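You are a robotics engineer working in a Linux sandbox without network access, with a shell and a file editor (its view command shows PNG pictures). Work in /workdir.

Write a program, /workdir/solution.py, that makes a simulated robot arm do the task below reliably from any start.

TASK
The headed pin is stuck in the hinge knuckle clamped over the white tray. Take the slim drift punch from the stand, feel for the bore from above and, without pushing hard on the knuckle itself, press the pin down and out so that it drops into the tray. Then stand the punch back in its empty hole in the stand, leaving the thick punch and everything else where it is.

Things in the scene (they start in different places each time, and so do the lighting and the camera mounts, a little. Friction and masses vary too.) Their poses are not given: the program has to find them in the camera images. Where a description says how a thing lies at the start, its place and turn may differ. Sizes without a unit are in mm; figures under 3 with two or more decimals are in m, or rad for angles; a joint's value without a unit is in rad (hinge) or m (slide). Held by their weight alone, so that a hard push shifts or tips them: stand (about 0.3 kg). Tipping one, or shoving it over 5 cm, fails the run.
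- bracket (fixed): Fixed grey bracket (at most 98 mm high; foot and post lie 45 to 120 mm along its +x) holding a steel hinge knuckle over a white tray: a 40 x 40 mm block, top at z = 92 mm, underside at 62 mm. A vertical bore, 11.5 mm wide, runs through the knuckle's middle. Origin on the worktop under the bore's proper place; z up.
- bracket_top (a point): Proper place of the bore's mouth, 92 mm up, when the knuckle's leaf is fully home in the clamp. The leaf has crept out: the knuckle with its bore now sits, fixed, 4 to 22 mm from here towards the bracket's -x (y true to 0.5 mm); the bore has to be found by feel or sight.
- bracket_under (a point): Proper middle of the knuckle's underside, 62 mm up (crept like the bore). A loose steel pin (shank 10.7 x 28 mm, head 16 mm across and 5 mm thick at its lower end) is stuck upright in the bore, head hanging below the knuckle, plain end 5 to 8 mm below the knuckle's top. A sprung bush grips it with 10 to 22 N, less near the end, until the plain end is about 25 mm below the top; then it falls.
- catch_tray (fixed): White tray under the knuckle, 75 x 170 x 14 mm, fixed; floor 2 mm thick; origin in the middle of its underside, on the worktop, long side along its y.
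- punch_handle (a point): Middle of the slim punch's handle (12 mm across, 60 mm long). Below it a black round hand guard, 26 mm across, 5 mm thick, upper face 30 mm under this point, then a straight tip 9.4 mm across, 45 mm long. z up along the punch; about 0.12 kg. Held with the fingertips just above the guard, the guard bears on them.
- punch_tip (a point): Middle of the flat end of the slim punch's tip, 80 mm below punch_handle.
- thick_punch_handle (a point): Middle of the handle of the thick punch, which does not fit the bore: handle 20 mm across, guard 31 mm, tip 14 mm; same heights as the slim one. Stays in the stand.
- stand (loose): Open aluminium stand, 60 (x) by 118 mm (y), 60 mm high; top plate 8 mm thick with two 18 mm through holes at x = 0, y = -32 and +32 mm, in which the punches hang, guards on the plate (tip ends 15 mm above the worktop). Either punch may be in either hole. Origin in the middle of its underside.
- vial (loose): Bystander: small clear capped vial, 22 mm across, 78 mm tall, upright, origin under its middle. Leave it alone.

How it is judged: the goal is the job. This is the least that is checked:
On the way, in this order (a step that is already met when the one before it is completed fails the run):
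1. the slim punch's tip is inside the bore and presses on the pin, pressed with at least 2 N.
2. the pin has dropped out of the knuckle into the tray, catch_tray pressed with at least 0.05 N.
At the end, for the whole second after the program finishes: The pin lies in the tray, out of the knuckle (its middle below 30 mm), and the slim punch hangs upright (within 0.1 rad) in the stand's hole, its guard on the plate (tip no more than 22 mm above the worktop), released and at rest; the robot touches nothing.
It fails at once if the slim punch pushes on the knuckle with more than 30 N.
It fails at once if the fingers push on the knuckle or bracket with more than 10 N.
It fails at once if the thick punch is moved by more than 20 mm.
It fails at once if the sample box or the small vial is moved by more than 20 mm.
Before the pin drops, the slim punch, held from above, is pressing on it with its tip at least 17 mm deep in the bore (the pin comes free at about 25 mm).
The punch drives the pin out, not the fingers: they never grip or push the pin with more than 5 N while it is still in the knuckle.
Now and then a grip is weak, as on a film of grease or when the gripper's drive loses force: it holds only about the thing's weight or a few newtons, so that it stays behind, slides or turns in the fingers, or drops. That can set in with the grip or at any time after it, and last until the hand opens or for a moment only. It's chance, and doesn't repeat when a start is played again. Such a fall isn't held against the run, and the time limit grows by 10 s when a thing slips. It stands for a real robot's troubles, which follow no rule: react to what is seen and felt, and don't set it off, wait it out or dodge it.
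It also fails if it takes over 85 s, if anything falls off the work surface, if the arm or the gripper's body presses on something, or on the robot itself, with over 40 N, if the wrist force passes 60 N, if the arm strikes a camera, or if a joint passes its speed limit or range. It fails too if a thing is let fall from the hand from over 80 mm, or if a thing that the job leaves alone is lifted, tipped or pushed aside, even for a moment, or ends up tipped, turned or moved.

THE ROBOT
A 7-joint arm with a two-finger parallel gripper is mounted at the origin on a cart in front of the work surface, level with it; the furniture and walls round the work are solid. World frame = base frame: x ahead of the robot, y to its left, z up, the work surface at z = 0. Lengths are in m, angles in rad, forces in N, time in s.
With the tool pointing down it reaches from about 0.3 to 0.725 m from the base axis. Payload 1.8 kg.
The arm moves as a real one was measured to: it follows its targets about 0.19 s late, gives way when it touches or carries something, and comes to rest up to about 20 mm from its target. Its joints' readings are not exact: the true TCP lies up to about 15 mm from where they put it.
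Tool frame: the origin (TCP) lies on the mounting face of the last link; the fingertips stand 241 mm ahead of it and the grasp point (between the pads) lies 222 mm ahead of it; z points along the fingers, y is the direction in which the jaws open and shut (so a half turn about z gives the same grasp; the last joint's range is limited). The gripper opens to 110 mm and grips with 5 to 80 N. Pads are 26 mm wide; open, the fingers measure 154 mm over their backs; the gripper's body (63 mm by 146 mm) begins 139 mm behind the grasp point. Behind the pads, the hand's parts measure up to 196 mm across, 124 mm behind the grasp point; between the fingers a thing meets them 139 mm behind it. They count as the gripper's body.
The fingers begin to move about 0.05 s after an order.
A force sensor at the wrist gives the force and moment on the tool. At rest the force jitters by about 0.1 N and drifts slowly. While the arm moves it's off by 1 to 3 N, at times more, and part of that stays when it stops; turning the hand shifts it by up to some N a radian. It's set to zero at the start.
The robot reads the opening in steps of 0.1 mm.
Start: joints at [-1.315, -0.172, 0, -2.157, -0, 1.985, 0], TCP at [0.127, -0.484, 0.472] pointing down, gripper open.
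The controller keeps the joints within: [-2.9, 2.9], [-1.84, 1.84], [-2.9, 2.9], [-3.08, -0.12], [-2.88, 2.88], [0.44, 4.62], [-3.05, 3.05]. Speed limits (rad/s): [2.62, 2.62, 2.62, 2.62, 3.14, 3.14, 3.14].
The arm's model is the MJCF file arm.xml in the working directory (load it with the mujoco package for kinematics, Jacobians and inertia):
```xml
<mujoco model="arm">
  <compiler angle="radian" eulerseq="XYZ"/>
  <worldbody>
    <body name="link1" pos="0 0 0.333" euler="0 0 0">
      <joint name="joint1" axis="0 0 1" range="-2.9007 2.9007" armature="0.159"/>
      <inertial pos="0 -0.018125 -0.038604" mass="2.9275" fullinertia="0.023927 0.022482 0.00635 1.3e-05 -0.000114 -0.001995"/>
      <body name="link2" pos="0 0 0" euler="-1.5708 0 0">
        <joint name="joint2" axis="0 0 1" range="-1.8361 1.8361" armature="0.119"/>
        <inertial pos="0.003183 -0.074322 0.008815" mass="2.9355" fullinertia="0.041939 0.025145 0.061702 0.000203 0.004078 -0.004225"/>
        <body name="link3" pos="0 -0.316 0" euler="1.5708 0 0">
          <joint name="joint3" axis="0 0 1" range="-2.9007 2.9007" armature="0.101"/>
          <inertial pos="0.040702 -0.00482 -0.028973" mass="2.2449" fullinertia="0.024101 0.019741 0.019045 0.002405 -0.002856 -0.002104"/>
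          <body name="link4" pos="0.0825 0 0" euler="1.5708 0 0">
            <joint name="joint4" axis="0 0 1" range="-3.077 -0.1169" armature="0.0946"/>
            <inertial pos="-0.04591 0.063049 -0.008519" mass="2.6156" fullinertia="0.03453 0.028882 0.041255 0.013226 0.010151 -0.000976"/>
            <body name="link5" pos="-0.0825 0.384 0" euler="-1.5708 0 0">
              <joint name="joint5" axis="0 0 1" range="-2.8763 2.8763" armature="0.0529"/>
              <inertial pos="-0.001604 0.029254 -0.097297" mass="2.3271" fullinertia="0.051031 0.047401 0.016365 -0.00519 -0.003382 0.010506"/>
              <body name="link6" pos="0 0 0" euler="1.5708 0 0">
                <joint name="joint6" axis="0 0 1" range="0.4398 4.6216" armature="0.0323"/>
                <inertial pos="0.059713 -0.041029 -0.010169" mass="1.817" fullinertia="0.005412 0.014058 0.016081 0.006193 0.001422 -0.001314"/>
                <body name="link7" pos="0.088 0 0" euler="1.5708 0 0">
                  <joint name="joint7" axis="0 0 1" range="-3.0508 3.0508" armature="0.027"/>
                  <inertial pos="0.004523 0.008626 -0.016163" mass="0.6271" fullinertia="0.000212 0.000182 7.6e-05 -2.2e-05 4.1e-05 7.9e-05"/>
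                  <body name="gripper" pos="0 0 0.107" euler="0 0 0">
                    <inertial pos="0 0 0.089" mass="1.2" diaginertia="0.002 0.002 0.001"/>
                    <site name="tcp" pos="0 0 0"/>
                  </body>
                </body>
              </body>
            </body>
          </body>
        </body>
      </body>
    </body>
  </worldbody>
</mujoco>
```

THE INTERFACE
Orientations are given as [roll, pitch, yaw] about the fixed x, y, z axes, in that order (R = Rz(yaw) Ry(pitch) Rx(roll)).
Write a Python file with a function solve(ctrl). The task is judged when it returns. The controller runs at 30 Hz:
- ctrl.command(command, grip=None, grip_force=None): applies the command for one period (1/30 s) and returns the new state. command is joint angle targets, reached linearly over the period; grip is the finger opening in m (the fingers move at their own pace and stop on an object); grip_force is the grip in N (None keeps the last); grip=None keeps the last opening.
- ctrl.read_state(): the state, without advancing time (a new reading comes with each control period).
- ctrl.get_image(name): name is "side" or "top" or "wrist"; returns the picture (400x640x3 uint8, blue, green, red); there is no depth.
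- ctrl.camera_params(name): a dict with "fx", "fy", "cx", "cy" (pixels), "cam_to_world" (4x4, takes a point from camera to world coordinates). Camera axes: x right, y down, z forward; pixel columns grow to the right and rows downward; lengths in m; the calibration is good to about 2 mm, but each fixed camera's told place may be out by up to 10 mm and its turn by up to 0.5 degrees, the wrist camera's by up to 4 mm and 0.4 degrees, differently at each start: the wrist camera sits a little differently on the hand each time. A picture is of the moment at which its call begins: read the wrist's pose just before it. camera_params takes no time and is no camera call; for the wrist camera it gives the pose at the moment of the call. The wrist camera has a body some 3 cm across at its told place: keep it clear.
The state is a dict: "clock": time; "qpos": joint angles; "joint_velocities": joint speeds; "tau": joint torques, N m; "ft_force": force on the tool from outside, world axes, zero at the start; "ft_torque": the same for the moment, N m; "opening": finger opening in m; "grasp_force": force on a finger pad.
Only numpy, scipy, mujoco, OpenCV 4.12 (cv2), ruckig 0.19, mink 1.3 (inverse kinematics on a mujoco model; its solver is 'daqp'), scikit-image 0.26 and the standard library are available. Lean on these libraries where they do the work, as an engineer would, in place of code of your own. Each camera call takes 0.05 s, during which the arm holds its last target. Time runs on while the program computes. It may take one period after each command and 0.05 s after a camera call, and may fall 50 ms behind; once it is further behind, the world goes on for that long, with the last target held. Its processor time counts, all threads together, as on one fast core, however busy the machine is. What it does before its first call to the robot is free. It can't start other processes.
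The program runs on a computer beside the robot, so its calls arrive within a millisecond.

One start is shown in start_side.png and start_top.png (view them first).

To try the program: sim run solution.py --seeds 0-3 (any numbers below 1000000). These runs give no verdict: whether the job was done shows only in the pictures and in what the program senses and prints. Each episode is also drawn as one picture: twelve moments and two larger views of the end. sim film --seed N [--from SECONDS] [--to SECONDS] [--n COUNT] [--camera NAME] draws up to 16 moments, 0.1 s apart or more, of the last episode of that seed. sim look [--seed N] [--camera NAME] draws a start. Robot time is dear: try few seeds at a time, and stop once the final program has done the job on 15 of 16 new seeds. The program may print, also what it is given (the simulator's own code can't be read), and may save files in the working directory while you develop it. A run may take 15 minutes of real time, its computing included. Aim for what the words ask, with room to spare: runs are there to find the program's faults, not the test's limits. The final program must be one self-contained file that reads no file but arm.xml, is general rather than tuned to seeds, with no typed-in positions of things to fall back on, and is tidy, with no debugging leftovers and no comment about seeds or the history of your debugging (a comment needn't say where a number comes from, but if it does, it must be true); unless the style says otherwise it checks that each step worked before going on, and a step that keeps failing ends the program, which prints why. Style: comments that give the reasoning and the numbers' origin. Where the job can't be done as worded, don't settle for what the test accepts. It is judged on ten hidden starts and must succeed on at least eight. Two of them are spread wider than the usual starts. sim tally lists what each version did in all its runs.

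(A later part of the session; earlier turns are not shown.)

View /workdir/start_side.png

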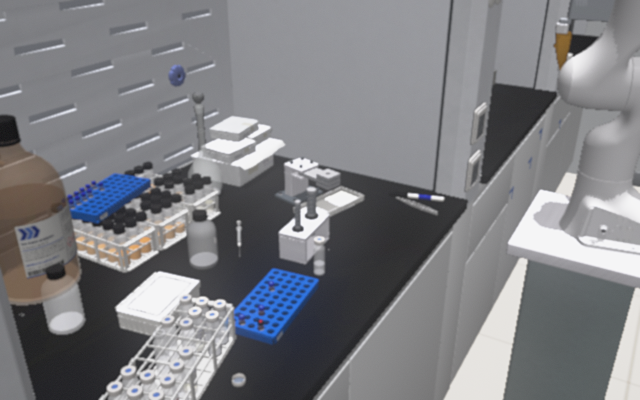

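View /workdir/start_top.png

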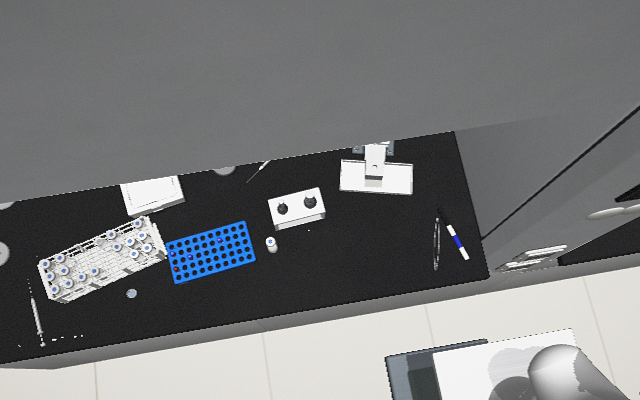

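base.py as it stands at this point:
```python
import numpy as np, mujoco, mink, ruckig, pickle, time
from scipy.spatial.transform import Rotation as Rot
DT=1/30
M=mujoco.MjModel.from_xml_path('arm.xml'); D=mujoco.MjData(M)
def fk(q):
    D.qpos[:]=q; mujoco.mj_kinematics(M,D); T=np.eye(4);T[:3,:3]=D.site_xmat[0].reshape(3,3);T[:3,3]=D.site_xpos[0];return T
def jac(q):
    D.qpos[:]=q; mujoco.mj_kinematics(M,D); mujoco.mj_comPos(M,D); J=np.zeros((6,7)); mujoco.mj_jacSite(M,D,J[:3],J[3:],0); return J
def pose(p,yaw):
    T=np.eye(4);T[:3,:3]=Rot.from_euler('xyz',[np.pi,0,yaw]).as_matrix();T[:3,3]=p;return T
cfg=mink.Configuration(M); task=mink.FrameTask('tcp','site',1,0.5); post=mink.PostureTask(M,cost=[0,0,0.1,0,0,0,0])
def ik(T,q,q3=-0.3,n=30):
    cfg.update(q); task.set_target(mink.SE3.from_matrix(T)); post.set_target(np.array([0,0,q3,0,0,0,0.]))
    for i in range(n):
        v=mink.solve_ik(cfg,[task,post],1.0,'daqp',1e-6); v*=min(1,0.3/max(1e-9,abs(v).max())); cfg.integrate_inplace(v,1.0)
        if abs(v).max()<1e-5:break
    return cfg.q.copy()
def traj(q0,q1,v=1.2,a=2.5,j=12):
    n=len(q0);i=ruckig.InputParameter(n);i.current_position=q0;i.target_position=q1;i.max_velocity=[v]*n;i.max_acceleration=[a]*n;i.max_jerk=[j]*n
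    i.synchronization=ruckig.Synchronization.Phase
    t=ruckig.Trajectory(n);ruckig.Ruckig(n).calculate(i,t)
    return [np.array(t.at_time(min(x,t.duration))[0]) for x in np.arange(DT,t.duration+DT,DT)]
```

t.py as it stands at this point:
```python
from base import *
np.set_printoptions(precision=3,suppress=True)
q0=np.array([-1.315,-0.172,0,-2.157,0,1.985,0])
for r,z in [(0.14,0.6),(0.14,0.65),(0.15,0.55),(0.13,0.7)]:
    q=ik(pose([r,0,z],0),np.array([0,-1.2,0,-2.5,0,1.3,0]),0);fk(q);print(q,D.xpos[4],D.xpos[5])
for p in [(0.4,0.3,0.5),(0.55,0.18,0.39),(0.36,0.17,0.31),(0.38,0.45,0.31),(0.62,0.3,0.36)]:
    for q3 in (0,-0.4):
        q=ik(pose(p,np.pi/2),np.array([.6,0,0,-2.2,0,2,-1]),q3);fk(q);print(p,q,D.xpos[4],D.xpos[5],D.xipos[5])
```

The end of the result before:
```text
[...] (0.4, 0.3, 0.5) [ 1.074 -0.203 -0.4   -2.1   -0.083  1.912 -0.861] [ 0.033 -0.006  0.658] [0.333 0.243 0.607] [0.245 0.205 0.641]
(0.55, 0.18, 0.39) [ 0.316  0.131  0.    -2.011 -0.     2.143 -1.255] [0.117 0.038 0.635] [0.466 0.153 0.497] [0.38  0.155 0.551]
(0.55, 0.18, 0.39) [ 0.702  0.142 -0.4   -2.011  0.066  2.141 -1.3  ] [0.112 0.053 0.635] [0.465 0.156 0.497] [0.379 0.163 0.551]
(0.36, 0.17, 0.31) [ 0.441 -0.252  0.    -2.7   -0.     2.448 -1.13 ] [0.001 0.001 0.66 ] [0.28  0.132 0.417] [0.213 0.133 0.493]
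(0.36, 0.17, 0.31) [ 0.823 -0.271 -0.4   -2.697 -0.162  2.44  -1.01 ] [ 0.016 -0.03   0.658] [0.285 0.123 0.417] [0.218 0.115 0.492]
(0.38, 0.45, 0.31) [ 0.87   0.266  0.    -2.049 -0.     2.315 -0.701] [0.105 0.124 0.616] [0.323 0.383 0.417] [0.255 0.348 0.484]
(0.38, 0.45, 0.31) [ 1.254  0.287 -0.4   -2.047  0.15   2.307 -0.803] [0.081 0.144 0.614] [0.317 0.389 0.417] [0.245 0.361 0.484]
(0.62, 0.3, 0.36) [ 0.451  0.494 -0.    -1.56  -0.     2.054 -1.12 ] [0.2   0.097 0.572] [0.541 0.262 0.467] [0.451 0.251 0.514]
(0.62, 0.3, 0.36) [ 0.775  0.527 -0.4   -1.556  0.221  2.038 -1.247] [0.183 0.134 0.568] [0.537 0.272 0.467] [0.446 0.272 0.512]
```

```bash
cd /workdir; cat > p1.py <<'E'
exec(open('base.py').read())
def solve(ctrl):
    L=[];I=[]
    cur=[np.array([-1.315,-0.172,0,-2.157,0,1.985,0])]
    def cmd(q,tag=''):
        s=ctrl.command(q);L.append((tag,q.copy(),s));cur[0]=q
    def go(q,**k):
        for x in traj(cur[0],q,**k):cmd(x,'go')
    def hold(t,tag='hold'):
        for i in range(int(t*30)):cmd(cur[0],tag)
    def snap(n='wrist'):
        s=ctrl.read_state();p=ctrl.camera_params(n);I.append((n,s,p,ctrl.get_image(n)))
    snap('top')
    go(np.array([-1.315,-1.29,0,-2.52,0,1.23,0]));go(np.array([0.9,-1.29,0,-2.52,0,1.23,0]))
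    go(ik(pose([0.45,0.28,0.5],0),np.array([.6,0,0,-2.2,0,2,0]),0));hold(1);snap();snap('side');snap('top')
    go(ik(pose([0.47,0.3,0.5],np.pi/2),cur[0],0));hold(1);snap()
    p=np.array([0.5,0.25,0.42]);go(ik(pose(p,np.pi/2),cur[0],0));hold(1.5);snap()
    for ax in range(3):
        e=np.eye(3)[ax]
        for u in np.r_[np.arange(0,.02,.01/30),np.arange(.02,-.02,-.01/30),np.arange(-.02,0,.01/30)]:
            cmd(ik(pose(p+e*u,np.pi/2),cur[0],0),'ramp%d'%ax)
        hold(.6)
    q=cur[0].copy()
    for A,f in [(0.01,7.5),(0.02,7.5),(0.02,5)]:
      for ax in (0,):
        e=np.eye(3)[ax]
        for k,u in enumerate(np.r_[np.arange(0,.01,.01/30),np.arange(.01,-.01,-.01/30),np.arange(-.01,0,.01/30)]):
            q=ik(pose(p+e*u,np.pi/2),q,0)
            cmd(q+A*np.sin(2*np.pi*f*k*DT+.785),'dith')
    cur[0]=q;hold(1)
    pickle.dump((L,I),open(f'd/e{int(time.time()*1000)%10**8}.pk','wb'))
E
sim run p1.py --seeds 0; cat > t.py <<'E'
from base import *
import glob,cv2
L,I=pickle.load(open(sorted(glob.glob('d/e*'))[-1],'rb'))
ims=[i[3] for i in I]
cv2.imwrite('m.png',np.vstack([np.hstack(ims[i:i+3]) for i in range(0,6,3)]))
E
python t.py; python -c "import matplotlib"
```

View /workdir/m.png

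```text
seed 0: ran (52.63 s)
  peaks (forces smoothed over 0.04 s; joint_speed as a share of its limit): {'wrist_N': 2.88, 'joint_speed': 0.5}
seed 0 drawn, picture: /workdir/pics/film_4_0.png
1 run
Traceback (most recent call last):
  File "<string>", line 1, in <module>
    import matplotlib
ModuleNotFoundError: No module named 'matplotlib'
```

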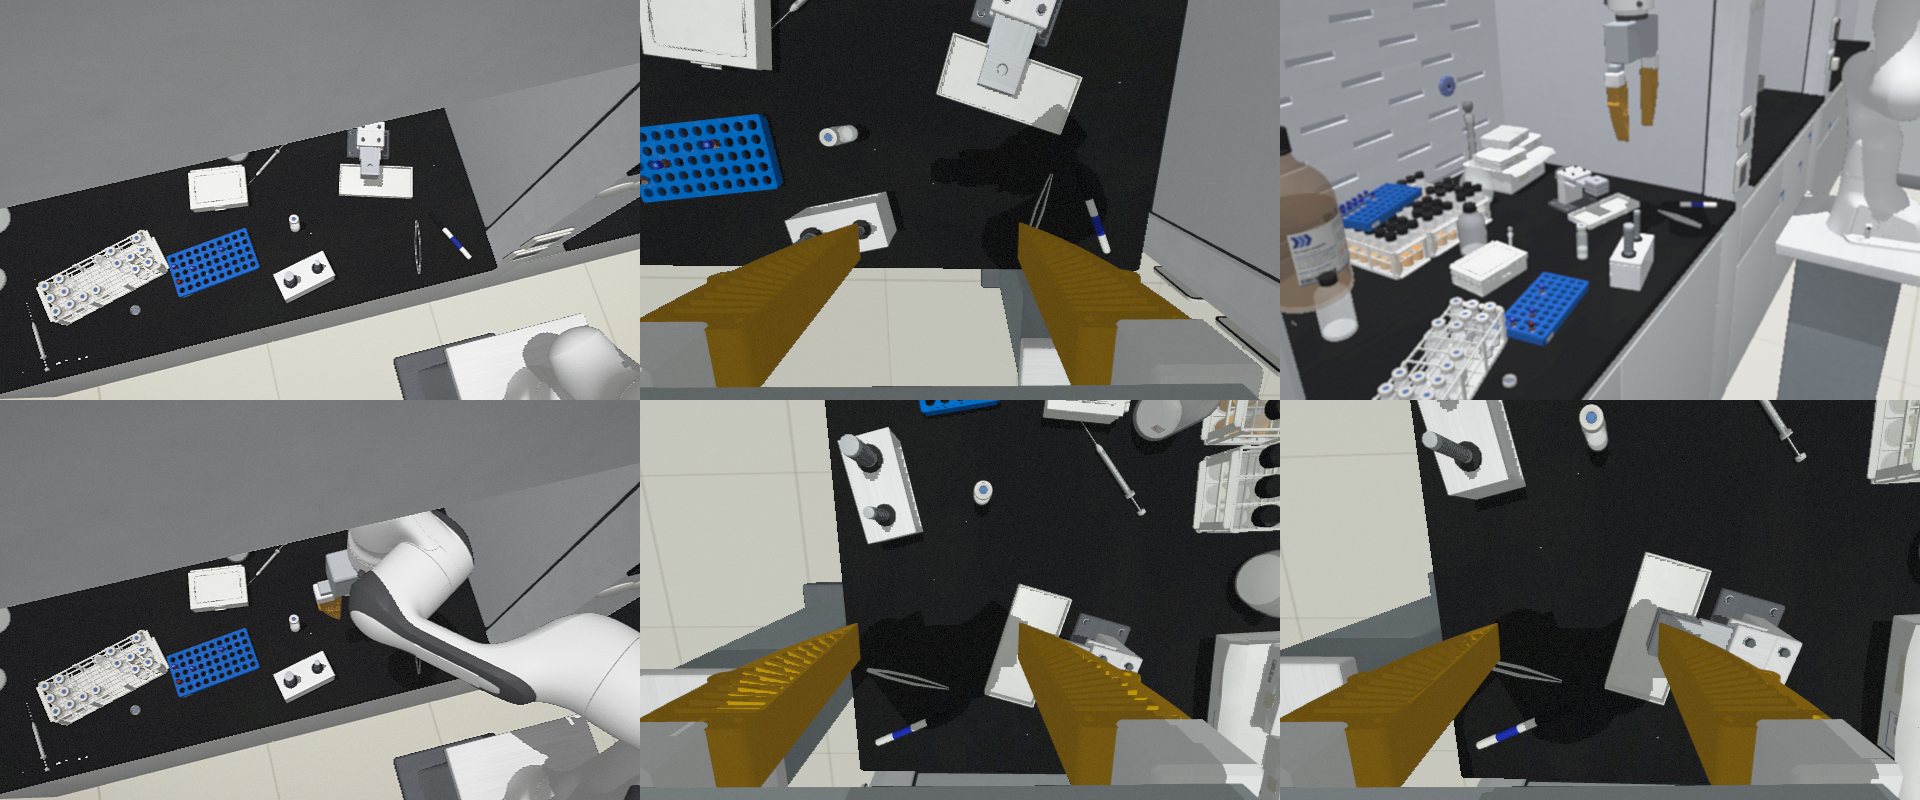

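```bash
cd /workdir; cat > plot.py <<'E'
import cv2,numpy as np
C=[(255,0,0),(0,150,0),(0,0,255),(0,0,0),(200,0,200),(0,160,200),(160,160,0)]
def plot(t,panels,f='m.png',W=1700,H=240):
    o=[]
    t=np.array(t)
    for name,Y in panels:
        Y=np.array(Y).reshape(len(t),-1);im=np.full((H,W,3),255,np.uint8);lo,hi=Y.min(),Y.max()+1e-9
        X=60+(t-t[0])/(t[-1]-t[0])*(W-70);g=lambda y:H-15-(y-lo)/(hi-lo)*(H-30)
        for v in np.linspace(lo,hi,5):cv2.line(im,(60,int(g(v))),(W,int(g(v))),(225,)*3);cv2.putText(im,'%.4g'%v,(0,int(g(v))),0,.4,(0,0,0))
        for s in range(int(t[0])+1,int(t[-1])+1):
            x=int(np.interp(s,t,X));cv2.line(im,(x,0),(x,H),(225,)*3);cv2.putText(im,str(s),(x,H-2),0,.35,(0,0,0))
        for k in range(Y.shape[1]):cv2.polylines(im,[np.c_[X,g(Y[:,k])].astype(np.int32)],False,C[k%7],1,cv2.LINE_AA)
        cv2.putText(im,name,(70,14),0,.5,(0,0,0));o.append(im)
    cv2.imwrite(f,np.vstack(o))
E
cat > t.py <<'E'
from base import *
from plot import *
import glob
L,I=pickle.load(open(sorted(glob.glob('d/e*'))[-1],'rb'))
L=[l for l in L if l[2]['clock']>9]
t=[l[2]['clock'] for l in L];qc=np.array([l[1] for l in L]);q=np.array([l[2]['qpos'] for l in L])
g=lambda q:(fk(q)@[0,0,.29,1])[:3]*1000
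pc=np.array([g(x) for x in qc]);p=np.array([g(x) for x in q]);p0=np.array([500,250,130])
cl=lambda x:np.clip(x,-30,30)
plot(t,[('x',cl(np.c_[pc[:,0],p[:,0]]-500)),('y',cl(np.c_[pc[:,1],p[:,1]]-250)),('z',cl(np.c_[pc[:,2],p[:,2]]-130)),('qe',np.clip(qc-q,-.04,.04)),('F',[l[2]['ft_force'] for l in L]),('tau',[l[2]['tau']-L[150][2]['tau'] for l in L])])
E
python t.py
```

View /workdir/m.png

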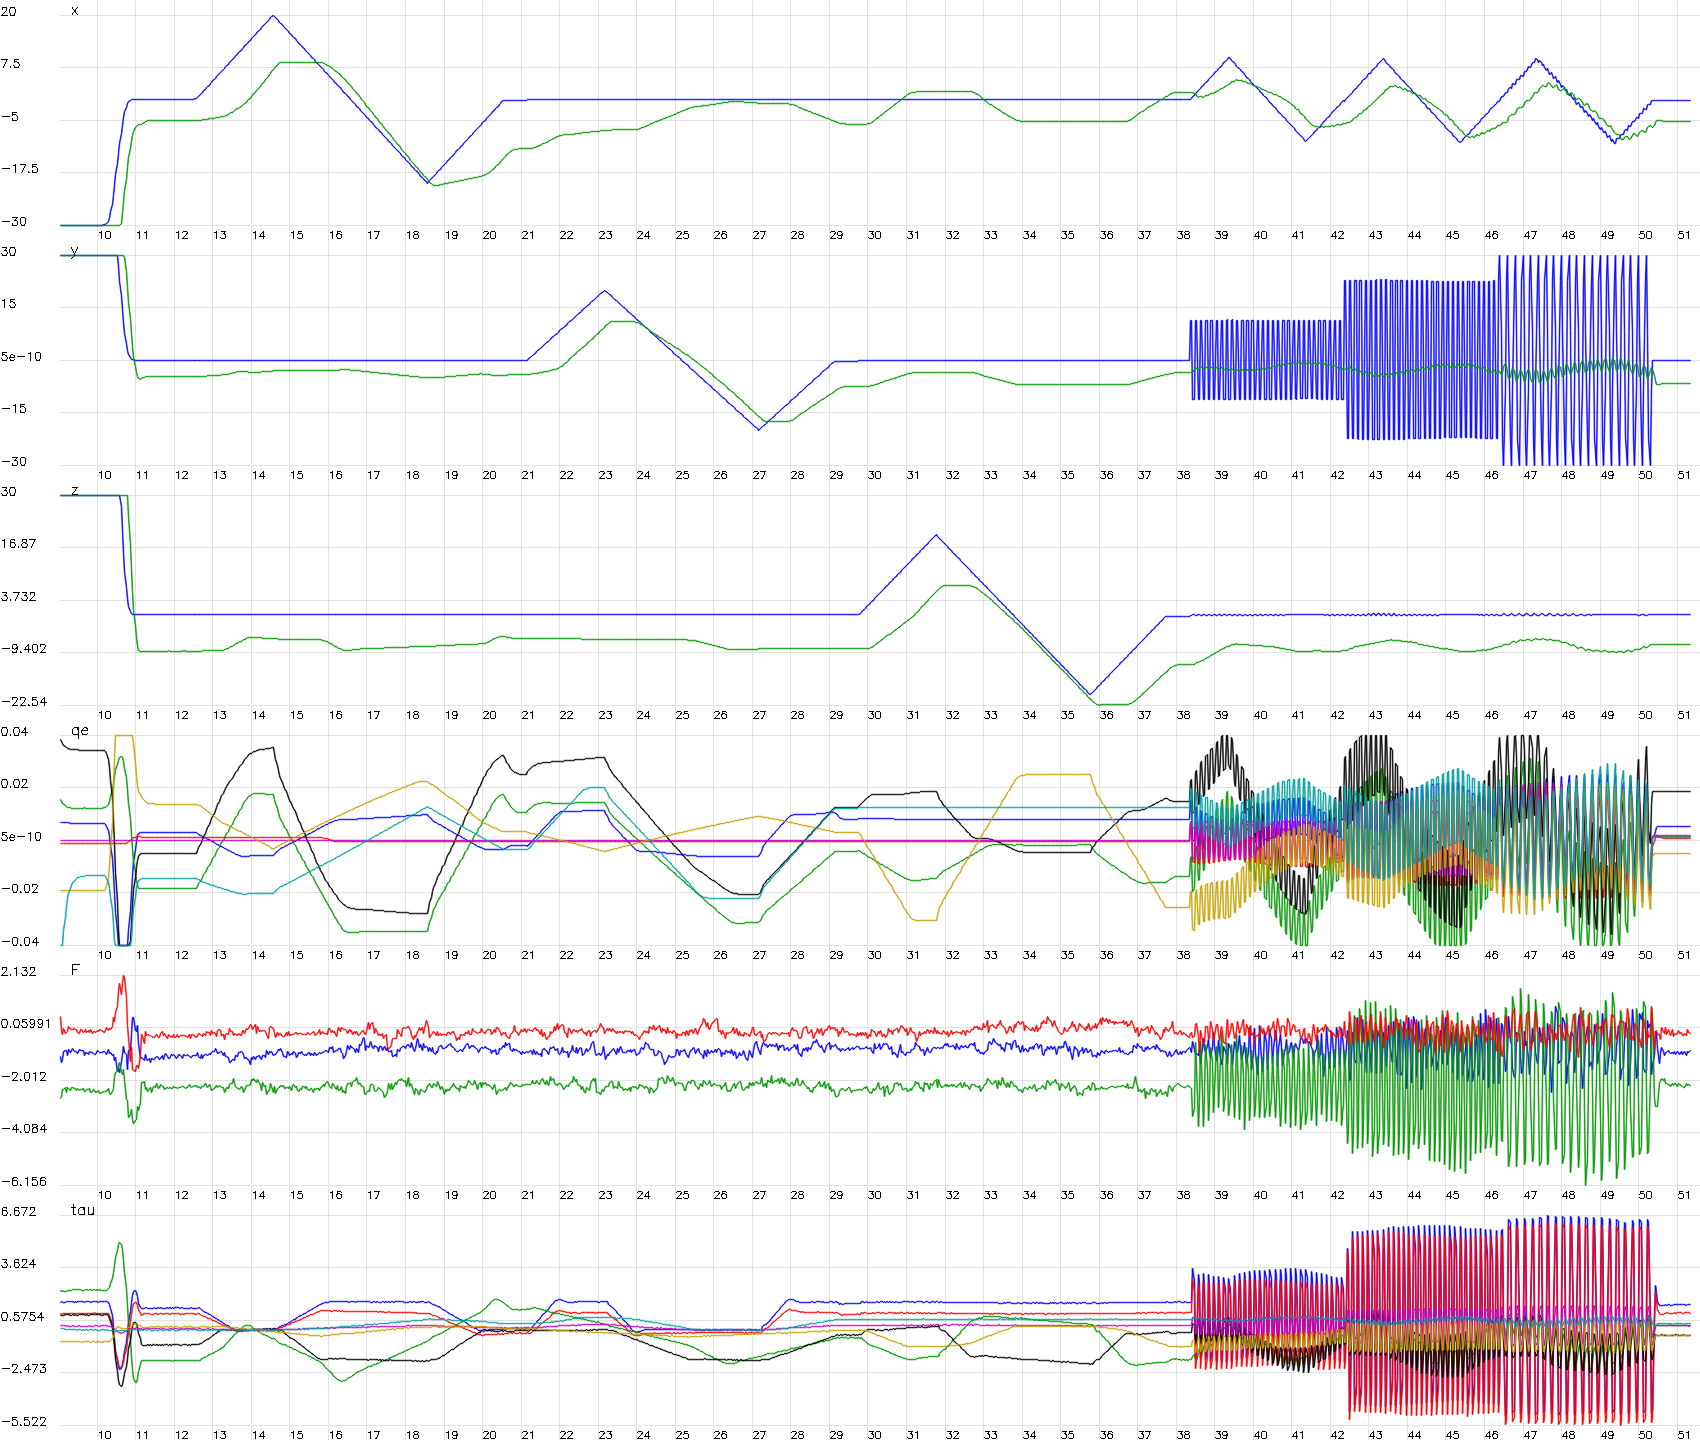

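```bash
cd /workdir; cat > t.py <<'E'
from base import *
from plot import *
import glob
np.set_printoptions(precision=3,suppress=True,linewidth=150)
L,I=pickle.load(open(sorted(glob.glob('d/e*'))[-1],'rb'))
t=np.array([l[2]['clock'] for l in L]);qc=np.array([l[1] for l in L]);q=np.array([l[2]['qpos'] for l in L]);v=np.array([l[2]['joint_velocities'] for l in L]);tau=np.array([l[2]['tau'] for l in L])
def grav(q):
    D.qpos[:]=q;D.qvel[:]=0;mujoco.mj_forward(M,D);return D.qfrc_bias.copy()
G=np.array([grav(x) for x in q]);Js=[jac(x) for x in q]
print('q noise',q[(t>11.6)&(t<12.3)].std(0)*1e3,'v',v[(t>11.6)&(t<12.3)].std(0),'tau',tau[(t>11.6)&(t<12.3)].std(0))
for lag in (0,.25,.5,.75,1,1.5,2):
  for lo,hi in((1,38),(1,51)):
    A=[];b=[]
    for k in range(3,len(t)):
        if not lo<t[k]<hi:continue
        i=int(lag);f=lag-i;e=qc[k-i]*(1-f)+qc[k-i-1]*f-q[k];J=Js[k]
        A.append(np.c_[np.diag(e),J[:3].T@J[:3]@e,J[3:].T@J[3:]@e,-np.diag(v[k]),-J[:3].T@J[:3]@v[k],-J[3:].T@J[3:]@v[k],np.eye(7),J[2]]);b.append(tau[k]-G[k])
    A=np.vstack(A);b=np.hstack(b);x=np.linalg.lstsq(A,b)[0];print(lag,hi,(A@x-b).reshape(-1,7).std(0),'\n',x)
m=t<38
plot(t[m],[(str(j),np.c_[np.clip(tau-G,-3,3)[m,j],np.clip(v[m,j]*30,-1,1)]) for j in range(7)],H=200)
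E
python t.py
```

View /workdir/m.png

```text
q noise [0.003 0.002 0.003 0.003 0.002 0.004 0.004] v [0.    0.    0.001 0.001 0.001 0.    0.001] tau [0.012 0.01  0.008 0.013 0.011 0.012 0.011]
0 38 [0.192 0.248 0.168 0.198 0.052 0.123 0.099] 
 [   21.151    22.404   103.707    22.839 -1151.47     22.697    11.015   322.313     9.677     4.145     7.323    13.454     6.107    -0.8
     3.867     2.091    37.561     1.794     0.158    -0.165     0.109     0.036     0.027     0.011     0.042     0.508]
0 51 [1.856 0.782 1.721 0.822 0.259 0.433 0.112] 
 [  11.45    47.945 -130.498   24.189  -37.51     3.524    9.9   -112.927   10.324    2.26    11.735   29.912    1.963  -31.948   -1.14     2.085
  -28.529    1.709    0.565    0.067    0.216    0.038    0.097    0.035    0.059    3.844]
0.25 38 [0.172 0.221 0.151 0.174 0.047 0.108 0.088] 
 [  22.781   23.186   99.459   23.425 -740.313   23.229   11.192  333.7     10.323    4.273    7.327   12.763    6.226   -1.041    3.755    2.044
   37.903    1.843    0.138   -0.162    0.094    0.032    0.03     0.002    0.043    0.398]
0.25 51 [1.956 0.678 1.921 0.748 0.289 0.421 0.097] 
 [ 17.05   47.373 -68.086  25.24  -37.323   7.318  10.594 -53.382  10.005   3.318  11.985   4.995   2.528 -40.555  -0.178   2.063 -23.399   1.639
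   0.498   0.002   0.241   0.075   0.09    0.042   0.054   3.301]
0.5 38 [0.151 0.192 0.134 0.149 0.042 0.091 0.076] 
 [  24.678   24.031   95.015   23.979 -289.433   23.707   11.302  344.964   10.99     4.424    7.331   11.967    6.326   -1.281    3.623    1.981
   38.124    1.886    0.118   -0.157    0.079    0.028    0.033   -0.007    0.044    0.292]
0.5 51 [1.975 0.551 1.888 0.652 0.323 0.405 0.096] 
 [ 22.414  44.654 119.064  24.03  -28.92   13.046  11.846  44.64    7.679   4.342  12.423 -50.206   2.656 -47.025   1.426   2.078 -18.385   1.233
   0.408  -0.082   0.389   0.133   0.074   0.071   0.046   2.523]
0.75 38 [0.127 0.161 0.115 0.123 0.037 0.075 0.063] 
 [ 26.888  24.949  90.402  24.496 203.695  24.123  11.334 355.916  11.668   4.601   7.335  11.057   6.404  -1.516   3.472   1.902  38.197   1.92
   0.097  -0.149   0.064   0.022   0.037  -0.017   0.045   0.192]
0.75 51 [1.877 0.48  1.557 0.586 0.344 0.384 0.105] 
 [ 29.609  42.258 211.215  23.112 -14.453  17.485  12.309 120.497   6.239   5.549  12.55  -79.894   2.765 -47.      2.528   1.968 -14.469   0.992
   0.324  -0.118   0.438   0.15    0.061   0.084   0.041   1.968]
1 38 [0.102 0.127 0.095 0.097 0.031 0.057 0.049] 
 [ 29.459  25.945  85.658  24.968 741.057  24.468  11.28  366.333  12.347   4.805   7.339  10.025   6.456  -1.744   3.302   1.807  38.096   1.943
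   0.075  -0.138   0.049   0.014   0.042  -0.026   0.046   0.1  ]
1 51 [1.724 0.454 1.293 0.542 0.34  0.358 0.101] 
 [ 37.275  41.199 178.899  23.413  -2.753  18.742  11.519 148.031   6.979   6.617  12.258 -76.376   2.9   -41.729   2.682   1.701 -12.447   1.101
   0.27   -0.081   0.374   0.107   0.056   0.067   0.042   1.823]
1.5 38 [0.055 0.064 0.06  0.053 0.022 0.029 0.026] 
 [  34.711   27.892   77.501   25.682 1677.512   24.896   10.907  383.587   13.535    5.109    7.292    8.173    6.417   -2.113    2.902    1.57
   36.601    1.928    0.035   -0.115    0.026   -0.001    0.049   -0.043    0.049   -0.047]
1.5 51 [1.087 0.211 0.659 0.321 0.239 0.221 0.059] 
 [ 53.162  34.197 132.588  24.775  36.291  26.886  11.441 336.489  10.269   8.302  10.235 -41.338   4.949  -9.705   3.658   1.493  14.323   1.54
   0.03   -0.174   0.149   0.104   0.033   0.017   0.042   0.23 ]
2 38 [0.024 0.029 0.037 0.045 0.017 0.016 0.014] 
 [  41.322   30.105   69.45    26.182 2735.302   25.085   10.279  396.873   14.61     5.438    7.223    5.932    6.267   -2.43     2.45     1.306
   34.277    1.858   -0.006   -0.076    0.006   -0.024    0.058   -0.06     0.051   -0.136]
2 51 [0.059 0.035 0.053 0.059 0.021 0.026 0.017] 
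 [ 43.164  28.358  55.565  26.058  34.142  24.448   9.062 411.144  15.639   5.658   6.842   6.554   6.37    2.221   2.36    1.129  36.923   2.011
  -0.027  -0.067  -0.014  -0.05    0.035  -0.077   0.054  -0.234]
```

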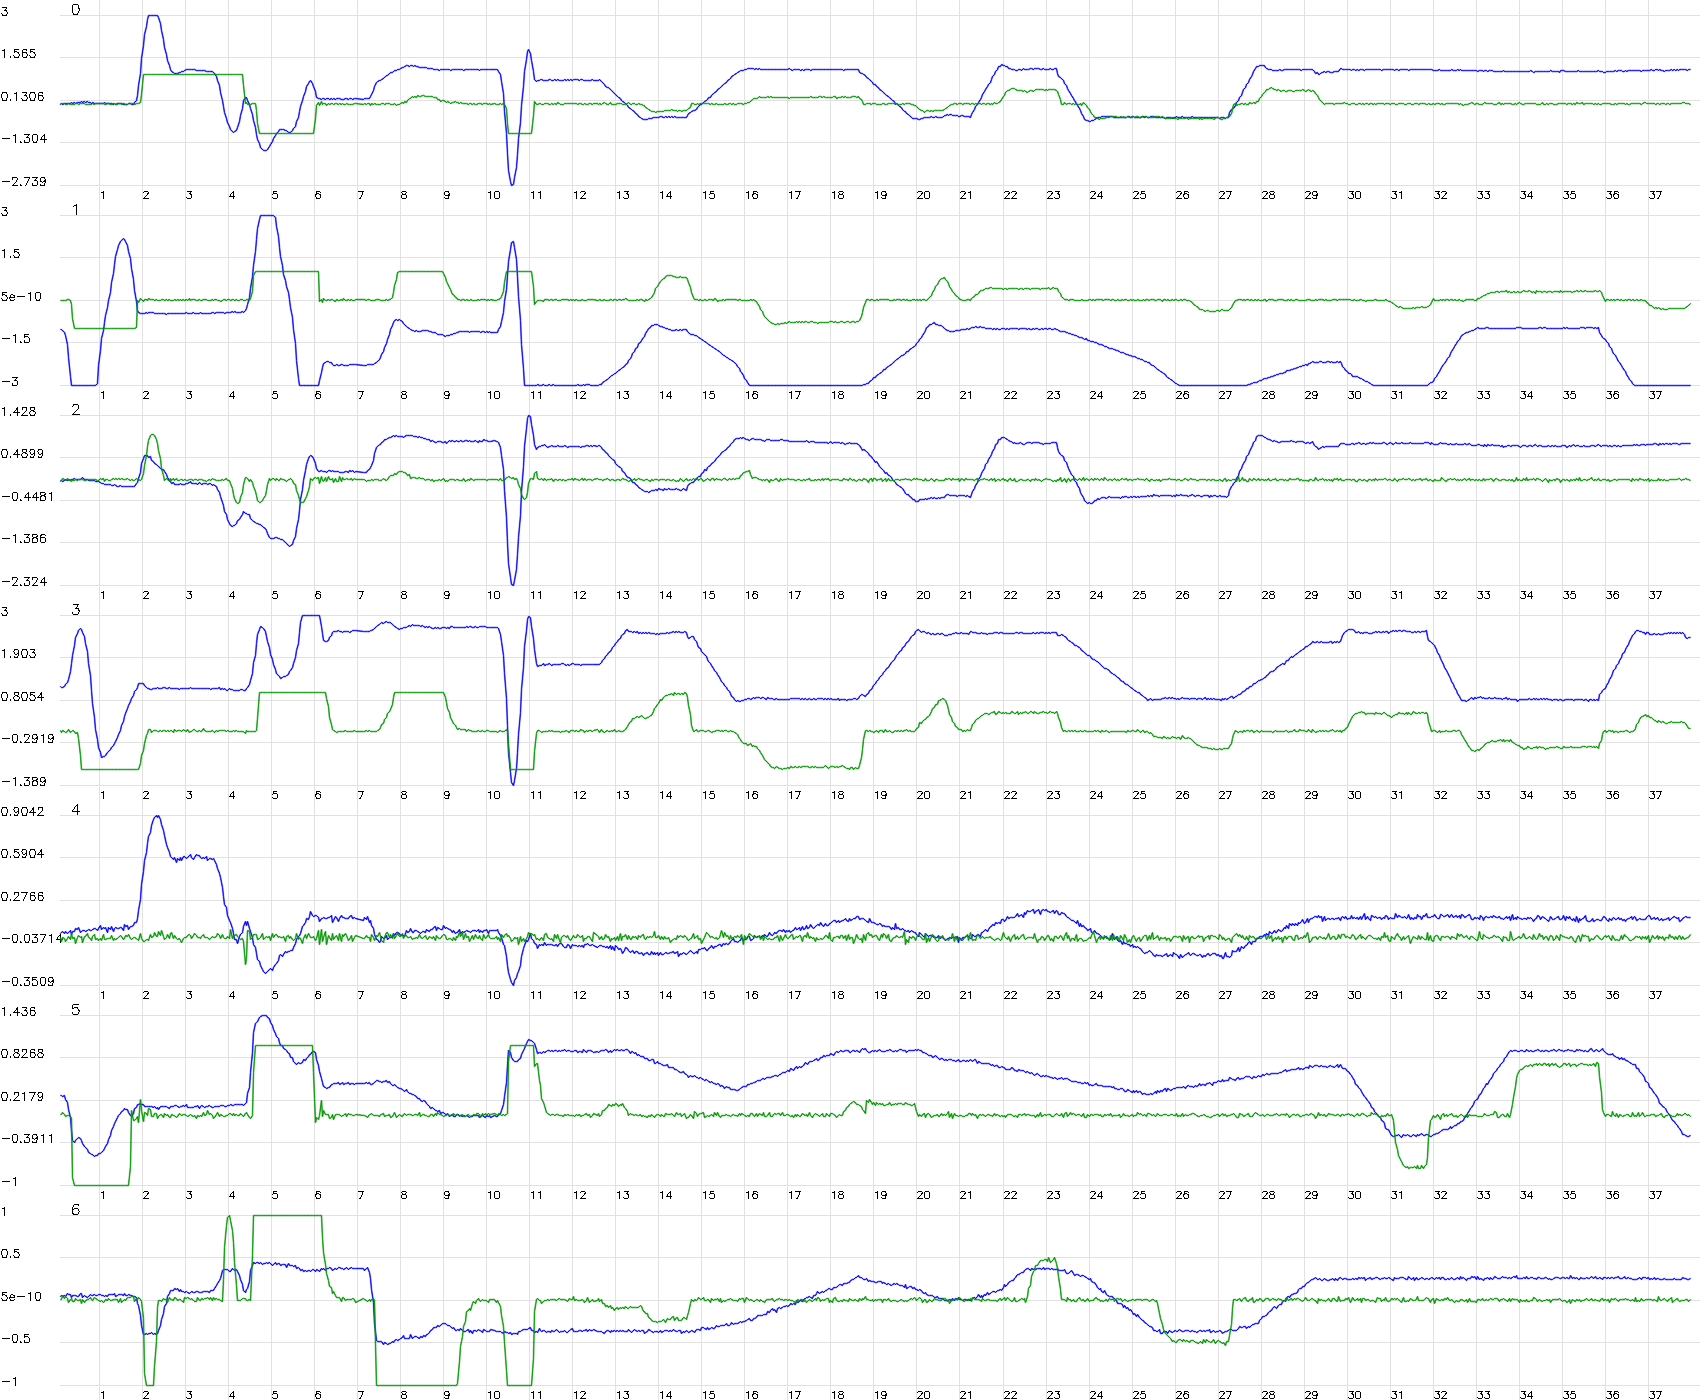

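```bash
cd /workdir; cat > fr.py <<'E'
from base import *
import glob,sys
np.set_printoptions(precision=3,suppress=True,linewidth=150)
def fit(L):
    t=np.array([l[2]['clock'] for l in L]);q=np.array([l[2]['qpos'] for l in L]);v=np.array([l[2]['joint_velocities'] for l in L]);tau=np.array([l[2]['tau'] for l in L])
    a=np.gradient(v,t,axis=0);R=[];Jz=[]
    for k in range(len(t)):
        D.qpos[:]=q[k];D.qvel[:]=v[k];D.qacc[:]=a[k];mujoco.mj_inverse(M,D);R.append(tau[k]-D.qfrc_inverse);Jz.append(jac(q[k])[2])
    R=np.array(R);Jz=np.array(Jz)
    for j in range(7):
        m=(abs(v[:,j])>.005)&(abs(a[:,j])<1.5)
        A=np.c_[np.sign(v[m,j]),v[m,j],np.ones(m.sum())];y=R[m,j]-3.4*Jz[m,j]
        if m.sum()>5:x=np.linalg.lstsq(A,y)[0];print(j,m.sum(),x,(A@x-y).std())
if __name__=='__main__':
    L,I=pickle.load(open(sorted(glob.glob('d/e*'))[-1],'rb'));fit([l for l in L if l[2]['clock']<38])
E
python fr.py
cat > fake.py <<'E'
# my own stand-in for the arm, from the identified numbers
import numpy as np,mujoco
from collections import deque
class Fake:
    def __init__(s,q,fs=1.0,seed=0,lag=0.065):
        s.m=mujoco.MjModel.from_xml_path('arm.xml');s.m.opt.timestep=1/600;s.m.opt.integrator=3;s.d=mujoco.MjData(s.m);s.d.qpos[:]=q
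        r=np.random.default_rng(seed);s.r=r
        s.m.dof_frictionloss[:]=np.array([.8,1.2,.6,.9,.6,.65,.35])*fs*r.uniform(.9,1.1,7);s.m.dof_solimp[:]=[.999,.9999,.001,.5,2];s.m.dof_solref[:]=[.004,1]
        s.b=np.array([.35,0,.1,0,0,0,0])+r.normal(0,.08,7);s.t=0;s.last=np.array(q);s.buf=deque([s.last]*int(lag*600));s.F=np.zeros(3);s.ext=None
    def read_state(s):return dict(clock=s.t,qpos=s.d.qpos.copy(),joint_velocities=s.d.qvel+s.r.normal(0,7e-4,7),ft_force=s.F+s.r.normal(0,.1,3),ft_torque=np.zeros(3),opening=.1,grasp_force=0,tau=s.d.qfrc_applied.copy())
    def command(s,q,grip=None,grip_force=None):
        J=np.zeros((6,7));m,d=s.m,s.d
        for i in range(20):
            s.buf.append(s.last+(q-s.last)*(i+1)/20);c=s.buf.popleft();mujoco.mj_step1(m,d);mujoco.mj_jacSite(m,d,J[:3],J[3:],0)
            K=np.diag([40,30,50,25,35,25,10.])+J.T@np.diag([400]*3+[15]*3)@J;B=np.diag([4,6,5,5,3,2,1.])+J.T@np.diag([37]*3+[2]*3)@J
            d.qfrc_applied[:]=K@(c-d.qpos)-B@d.qvel+d.qfrc_bias-3.4*J[2]-s.b;mujoco.mj_step2(m,d)
        s.last=np.array(q);s.t+=1/30;return s.read_state()
E
cat > ctl.py <<'E'
from base import *
from fake import Fake
from plot import plot
from collections import deque
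KQ=np.diag([40,30,50,25,35,25,10.]);KX=np.diag([400]*3+[15.]*3);BQ=np.diag([4,6,5,5,3,2,1.]);BX=np.diag([37]*3+[2.]*3)
FR=np.array([.8,1.2,.6,.9,.6,.65,.35])
class A:
    def __init__(s,c,P):
        s.c=c;s.s=c.read_state();s.h=deque([s.s['qpos']]*5,5);s.I=np.zeros(7);s.P=P;s.L=[]
    def step(s,q):
        kp,ki,ff,e0,kv,fi=s.P
        s.h.append(q);h=s.h
        v=(h[4]-h[2])/2/DT;a=(h[4]-2*h[3]+h[2])/DT**2
        J=jac(q);K=KQ+J.T@KX@J;B=BQ+J.T@BX@J;mujoco.mj_makeM(M,D);Ma=np.zeros(7);mujoco.mj_mulM(M,D,Ma,a)
        e=h[0]-s.s['qpos'];ev=(h[1]-h[0])/DT-s.s['joint_velocities']
        ep=e+kv*ev
        s.I+=DT*(ki*K@np.clip(e,-.01,.01)+fi*FR*np.tanh(e/e0))
        tau=B@v+Ma+3.4*J[2]+s.I+ff*FR*np.tanh(v/.004+ep/e0)
        s.s=s.c.command(h[3]+kp*ep+np.linalg.solve(K,tau));s.L.append((s.s['clock'],h[1],s.s['qpos']))
def run(P,fs,seed,show=False,lag=.065):
    p=np.array([.4,.35,.42]);q=ik(pose(p,1.57),np.array([.6,0,0,-2.2,0,2,-1]),0);a=A(Fake(q,fs,seed,lag),P);E=[];
    g=lambda q:(fk(q)@[0,0,.29,1])[:3]*1000
    for d,v in [((.15,-.15,0),.25),((0,0,-.03),.03),((0,.012,0),.03),((0.002,0,0),.03),((0,0,-.02),.015),((-.15,.1,.03),.25),((0,0,-.06),.06)]:
        for x in traj(p,p+d,v,.5,3):q=ik(pose(x,1.57),q,0,3);a.step(q)
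        p=p+d
        for i in range(24):a.step(q)
        E.append(np.mean([np.linalg.norm(g(l[1])-g(l[2])) for l in a.L[-8:]]))
    e=np.array([g(l[1])-g(l[2]) for l in a.L])
    if show:plot([l[0] for l in a.L],[('e',np.clip(e,-3,3)),('qe',np.clip([l[1]-l[2] for l in a.L],-.005,.005)),('p',[g(l[1])-g(a.L[0][1]) for l in a.L])],H=350)
    return np.mean(E),np.sqrt(np.mean(np.minimum(e[:,:2]**2,9)))
def cost(P):return np.mean([run(P,fs,i,lag=l) for i,(fs,l) in enumerate([(.8,.075),(1,.065),(1.25,.06)])],0)
if __name__=='__main__':
    from multiprocessing import Pool
    r=np.random.default_rng(0);best=np.array([.5,2,.8,.001,.05,.5]);bc=9
    with Pool(4) as pl:
      for it in range(8):
        Ps=[best*np.exp(r.normal(0,.4*.85**it,6)*[1,1,.4,1.3,1,1.5]) for i in range(24)];C=pl.map(cost,Ps);i=np.argmin([sum(c) for c in C])
        if sum(C[i])<bc:bc=sum(C[i]);best=Ps[i];print(C[i],best.round(4),flush=True)
    run(best,1,5,True)
E
OMP_NUM_THREADS=1 timeout 900 python ctl.py
```

View /workdir/m.png

```text
0 439 [0.826 0.018 0.329] 0.07988185948677148
1 449 [ 1.092 -0.072 -0.218] 0.09915599162957282
2 58 [  0.943 -18.504  -0.059] 0.13457501355690654
3 627 [0.853 0.004 0.168] 0.10266763137518382
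5 201 [0.584 0.144 0.044] 0.07492992187654313
6 239 [0.367 0.062 0.001] 0.01529309994070853
[0.29799579 0.50480886] [1.0279e+00 3.3844e+00 8.4710e-01 5.0000e-04 4.9900e-02 7.4140e-01]
[0.2909956  0.48408832] [1.1385e+00 3.2646e+00 7.2090e-01 2.0000e-04 5.9400e-02 6.3700e-01]
[0.3007507  0.46219251] [1.2395e+00 2.1102e+00 7.7670e-01 2.0000e-04 6.5900e-02 5.4960e-01]
[0.31196659 0.44495366] [9.5790e-01 2.7968e+00 8.6260e-01 2.0000e-04 5.4100e-02 5.2370e-01]
[0.19805337 0.48293453] [7.5240e-01 2.1032e+00 8.4610e-01 3.0000e-04 5.7400e-02 6.6510e-01]
```

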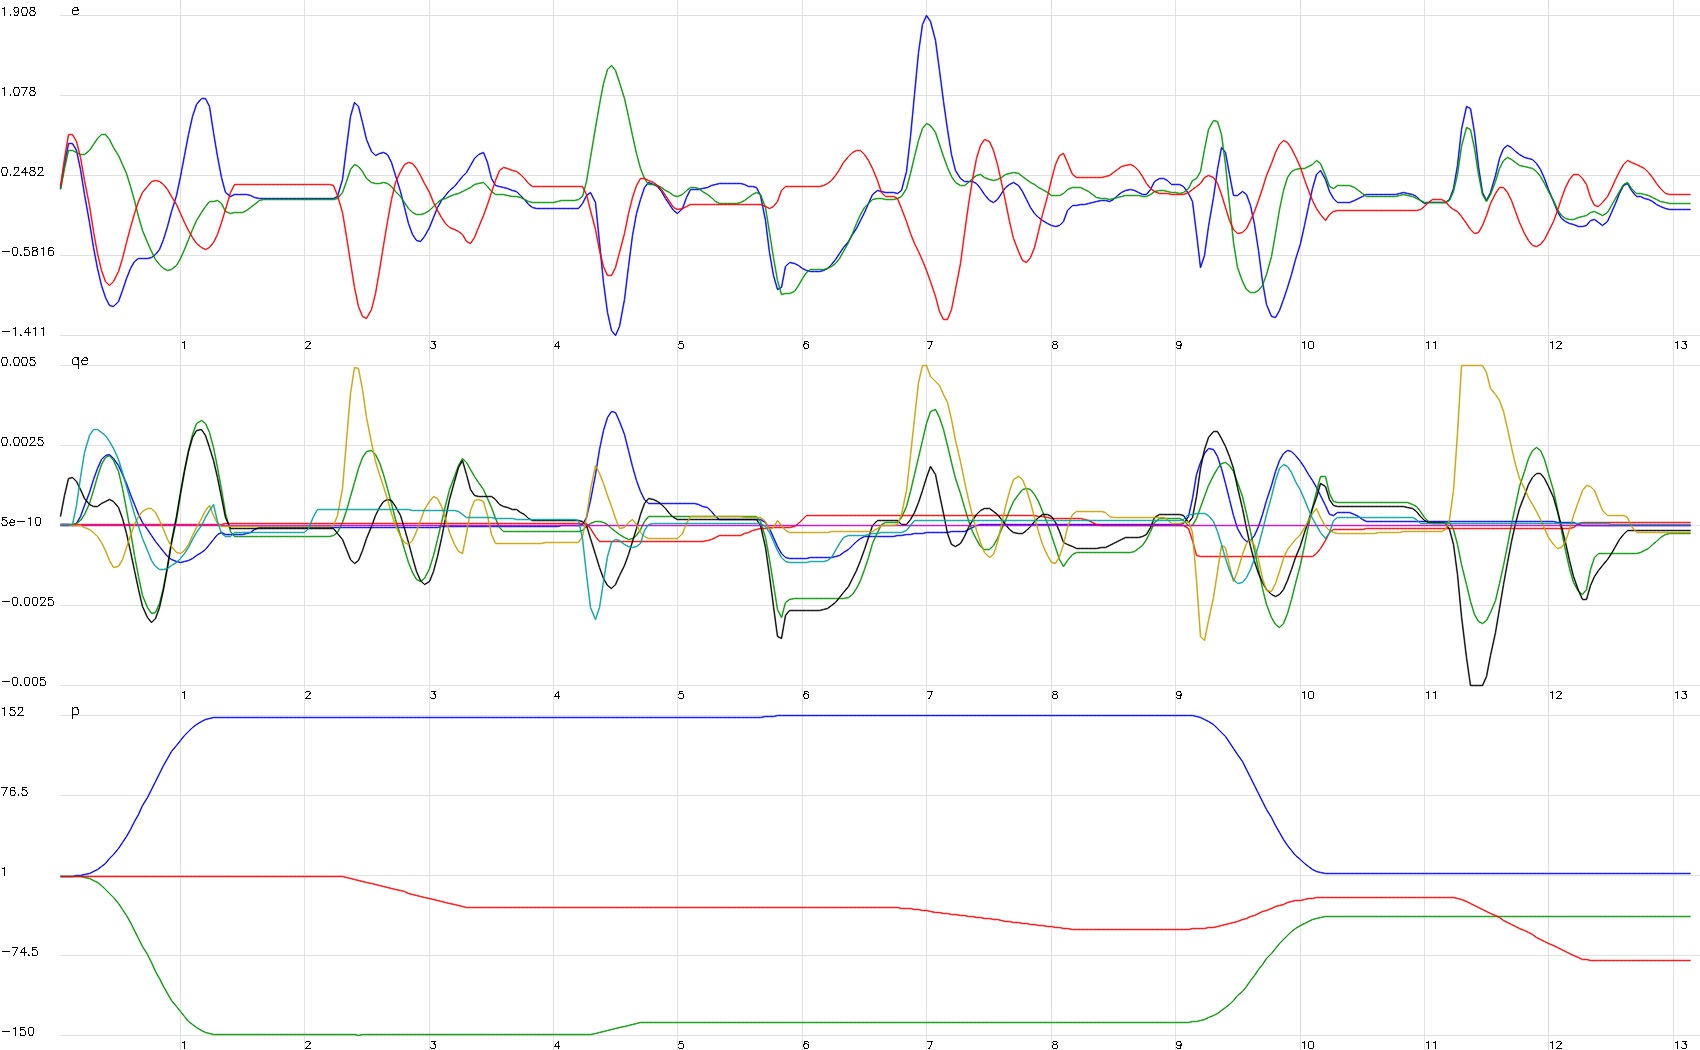

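```bash
cd /workdir; cat > t.py <<'E'
from base import *
import glob,cv2
L,I=pickle.load(open(sorted(glob.glob('d/e*'))[-1],'rb'))
ims=[pickle.load(open(f,'rb'))['wrist'][0] for f in sorted(glob.glob('d/s*'))]+[I[4][3]]
_,s,p,im=I[4];C=np.linalg.inv(p['cam_to_world'])@fk(s['qpos']);print(np.linalg.inv(C))
o=[]
for im in ims:
    z=cv2.resize(im[210:290,180:420],None,fx=6,fy=6,interpolation=cv2.INTER_NEAREST)
    for x in(-.013,0,.013):
      for y in(-.0552,.0552):
        P=C@[x,y,.241,1];u=p['fx']*P[0]/P[2]+p['cx'];v=p['fy']*P[1]/P[2]+p['cy'];cv2.circle(z,(int((u-180+.5)*6),int((v-210+.5)*6)),3,(0,0,255),-1)
    o.append(z)
cv2.imwrite('m.png',np.vstack(o))
E
python t.py
```

View /workdir/m.png

```text
[[-1.32335739e-03 -9.74127578e-01 -2.25994934e-01  7.53240244e-02]
 [ 9.99999004e-01 -1.39994707e-03  1.78636652e-04  1.91611569e-02]
 [-4.90395836e-04 -2.25994473e-01  9.74128461e-01  2.08484031e-02]
 [ 0.00000000e+00  0.00000000e+00  0.00000000e+00  1.00000000e+00]]
```

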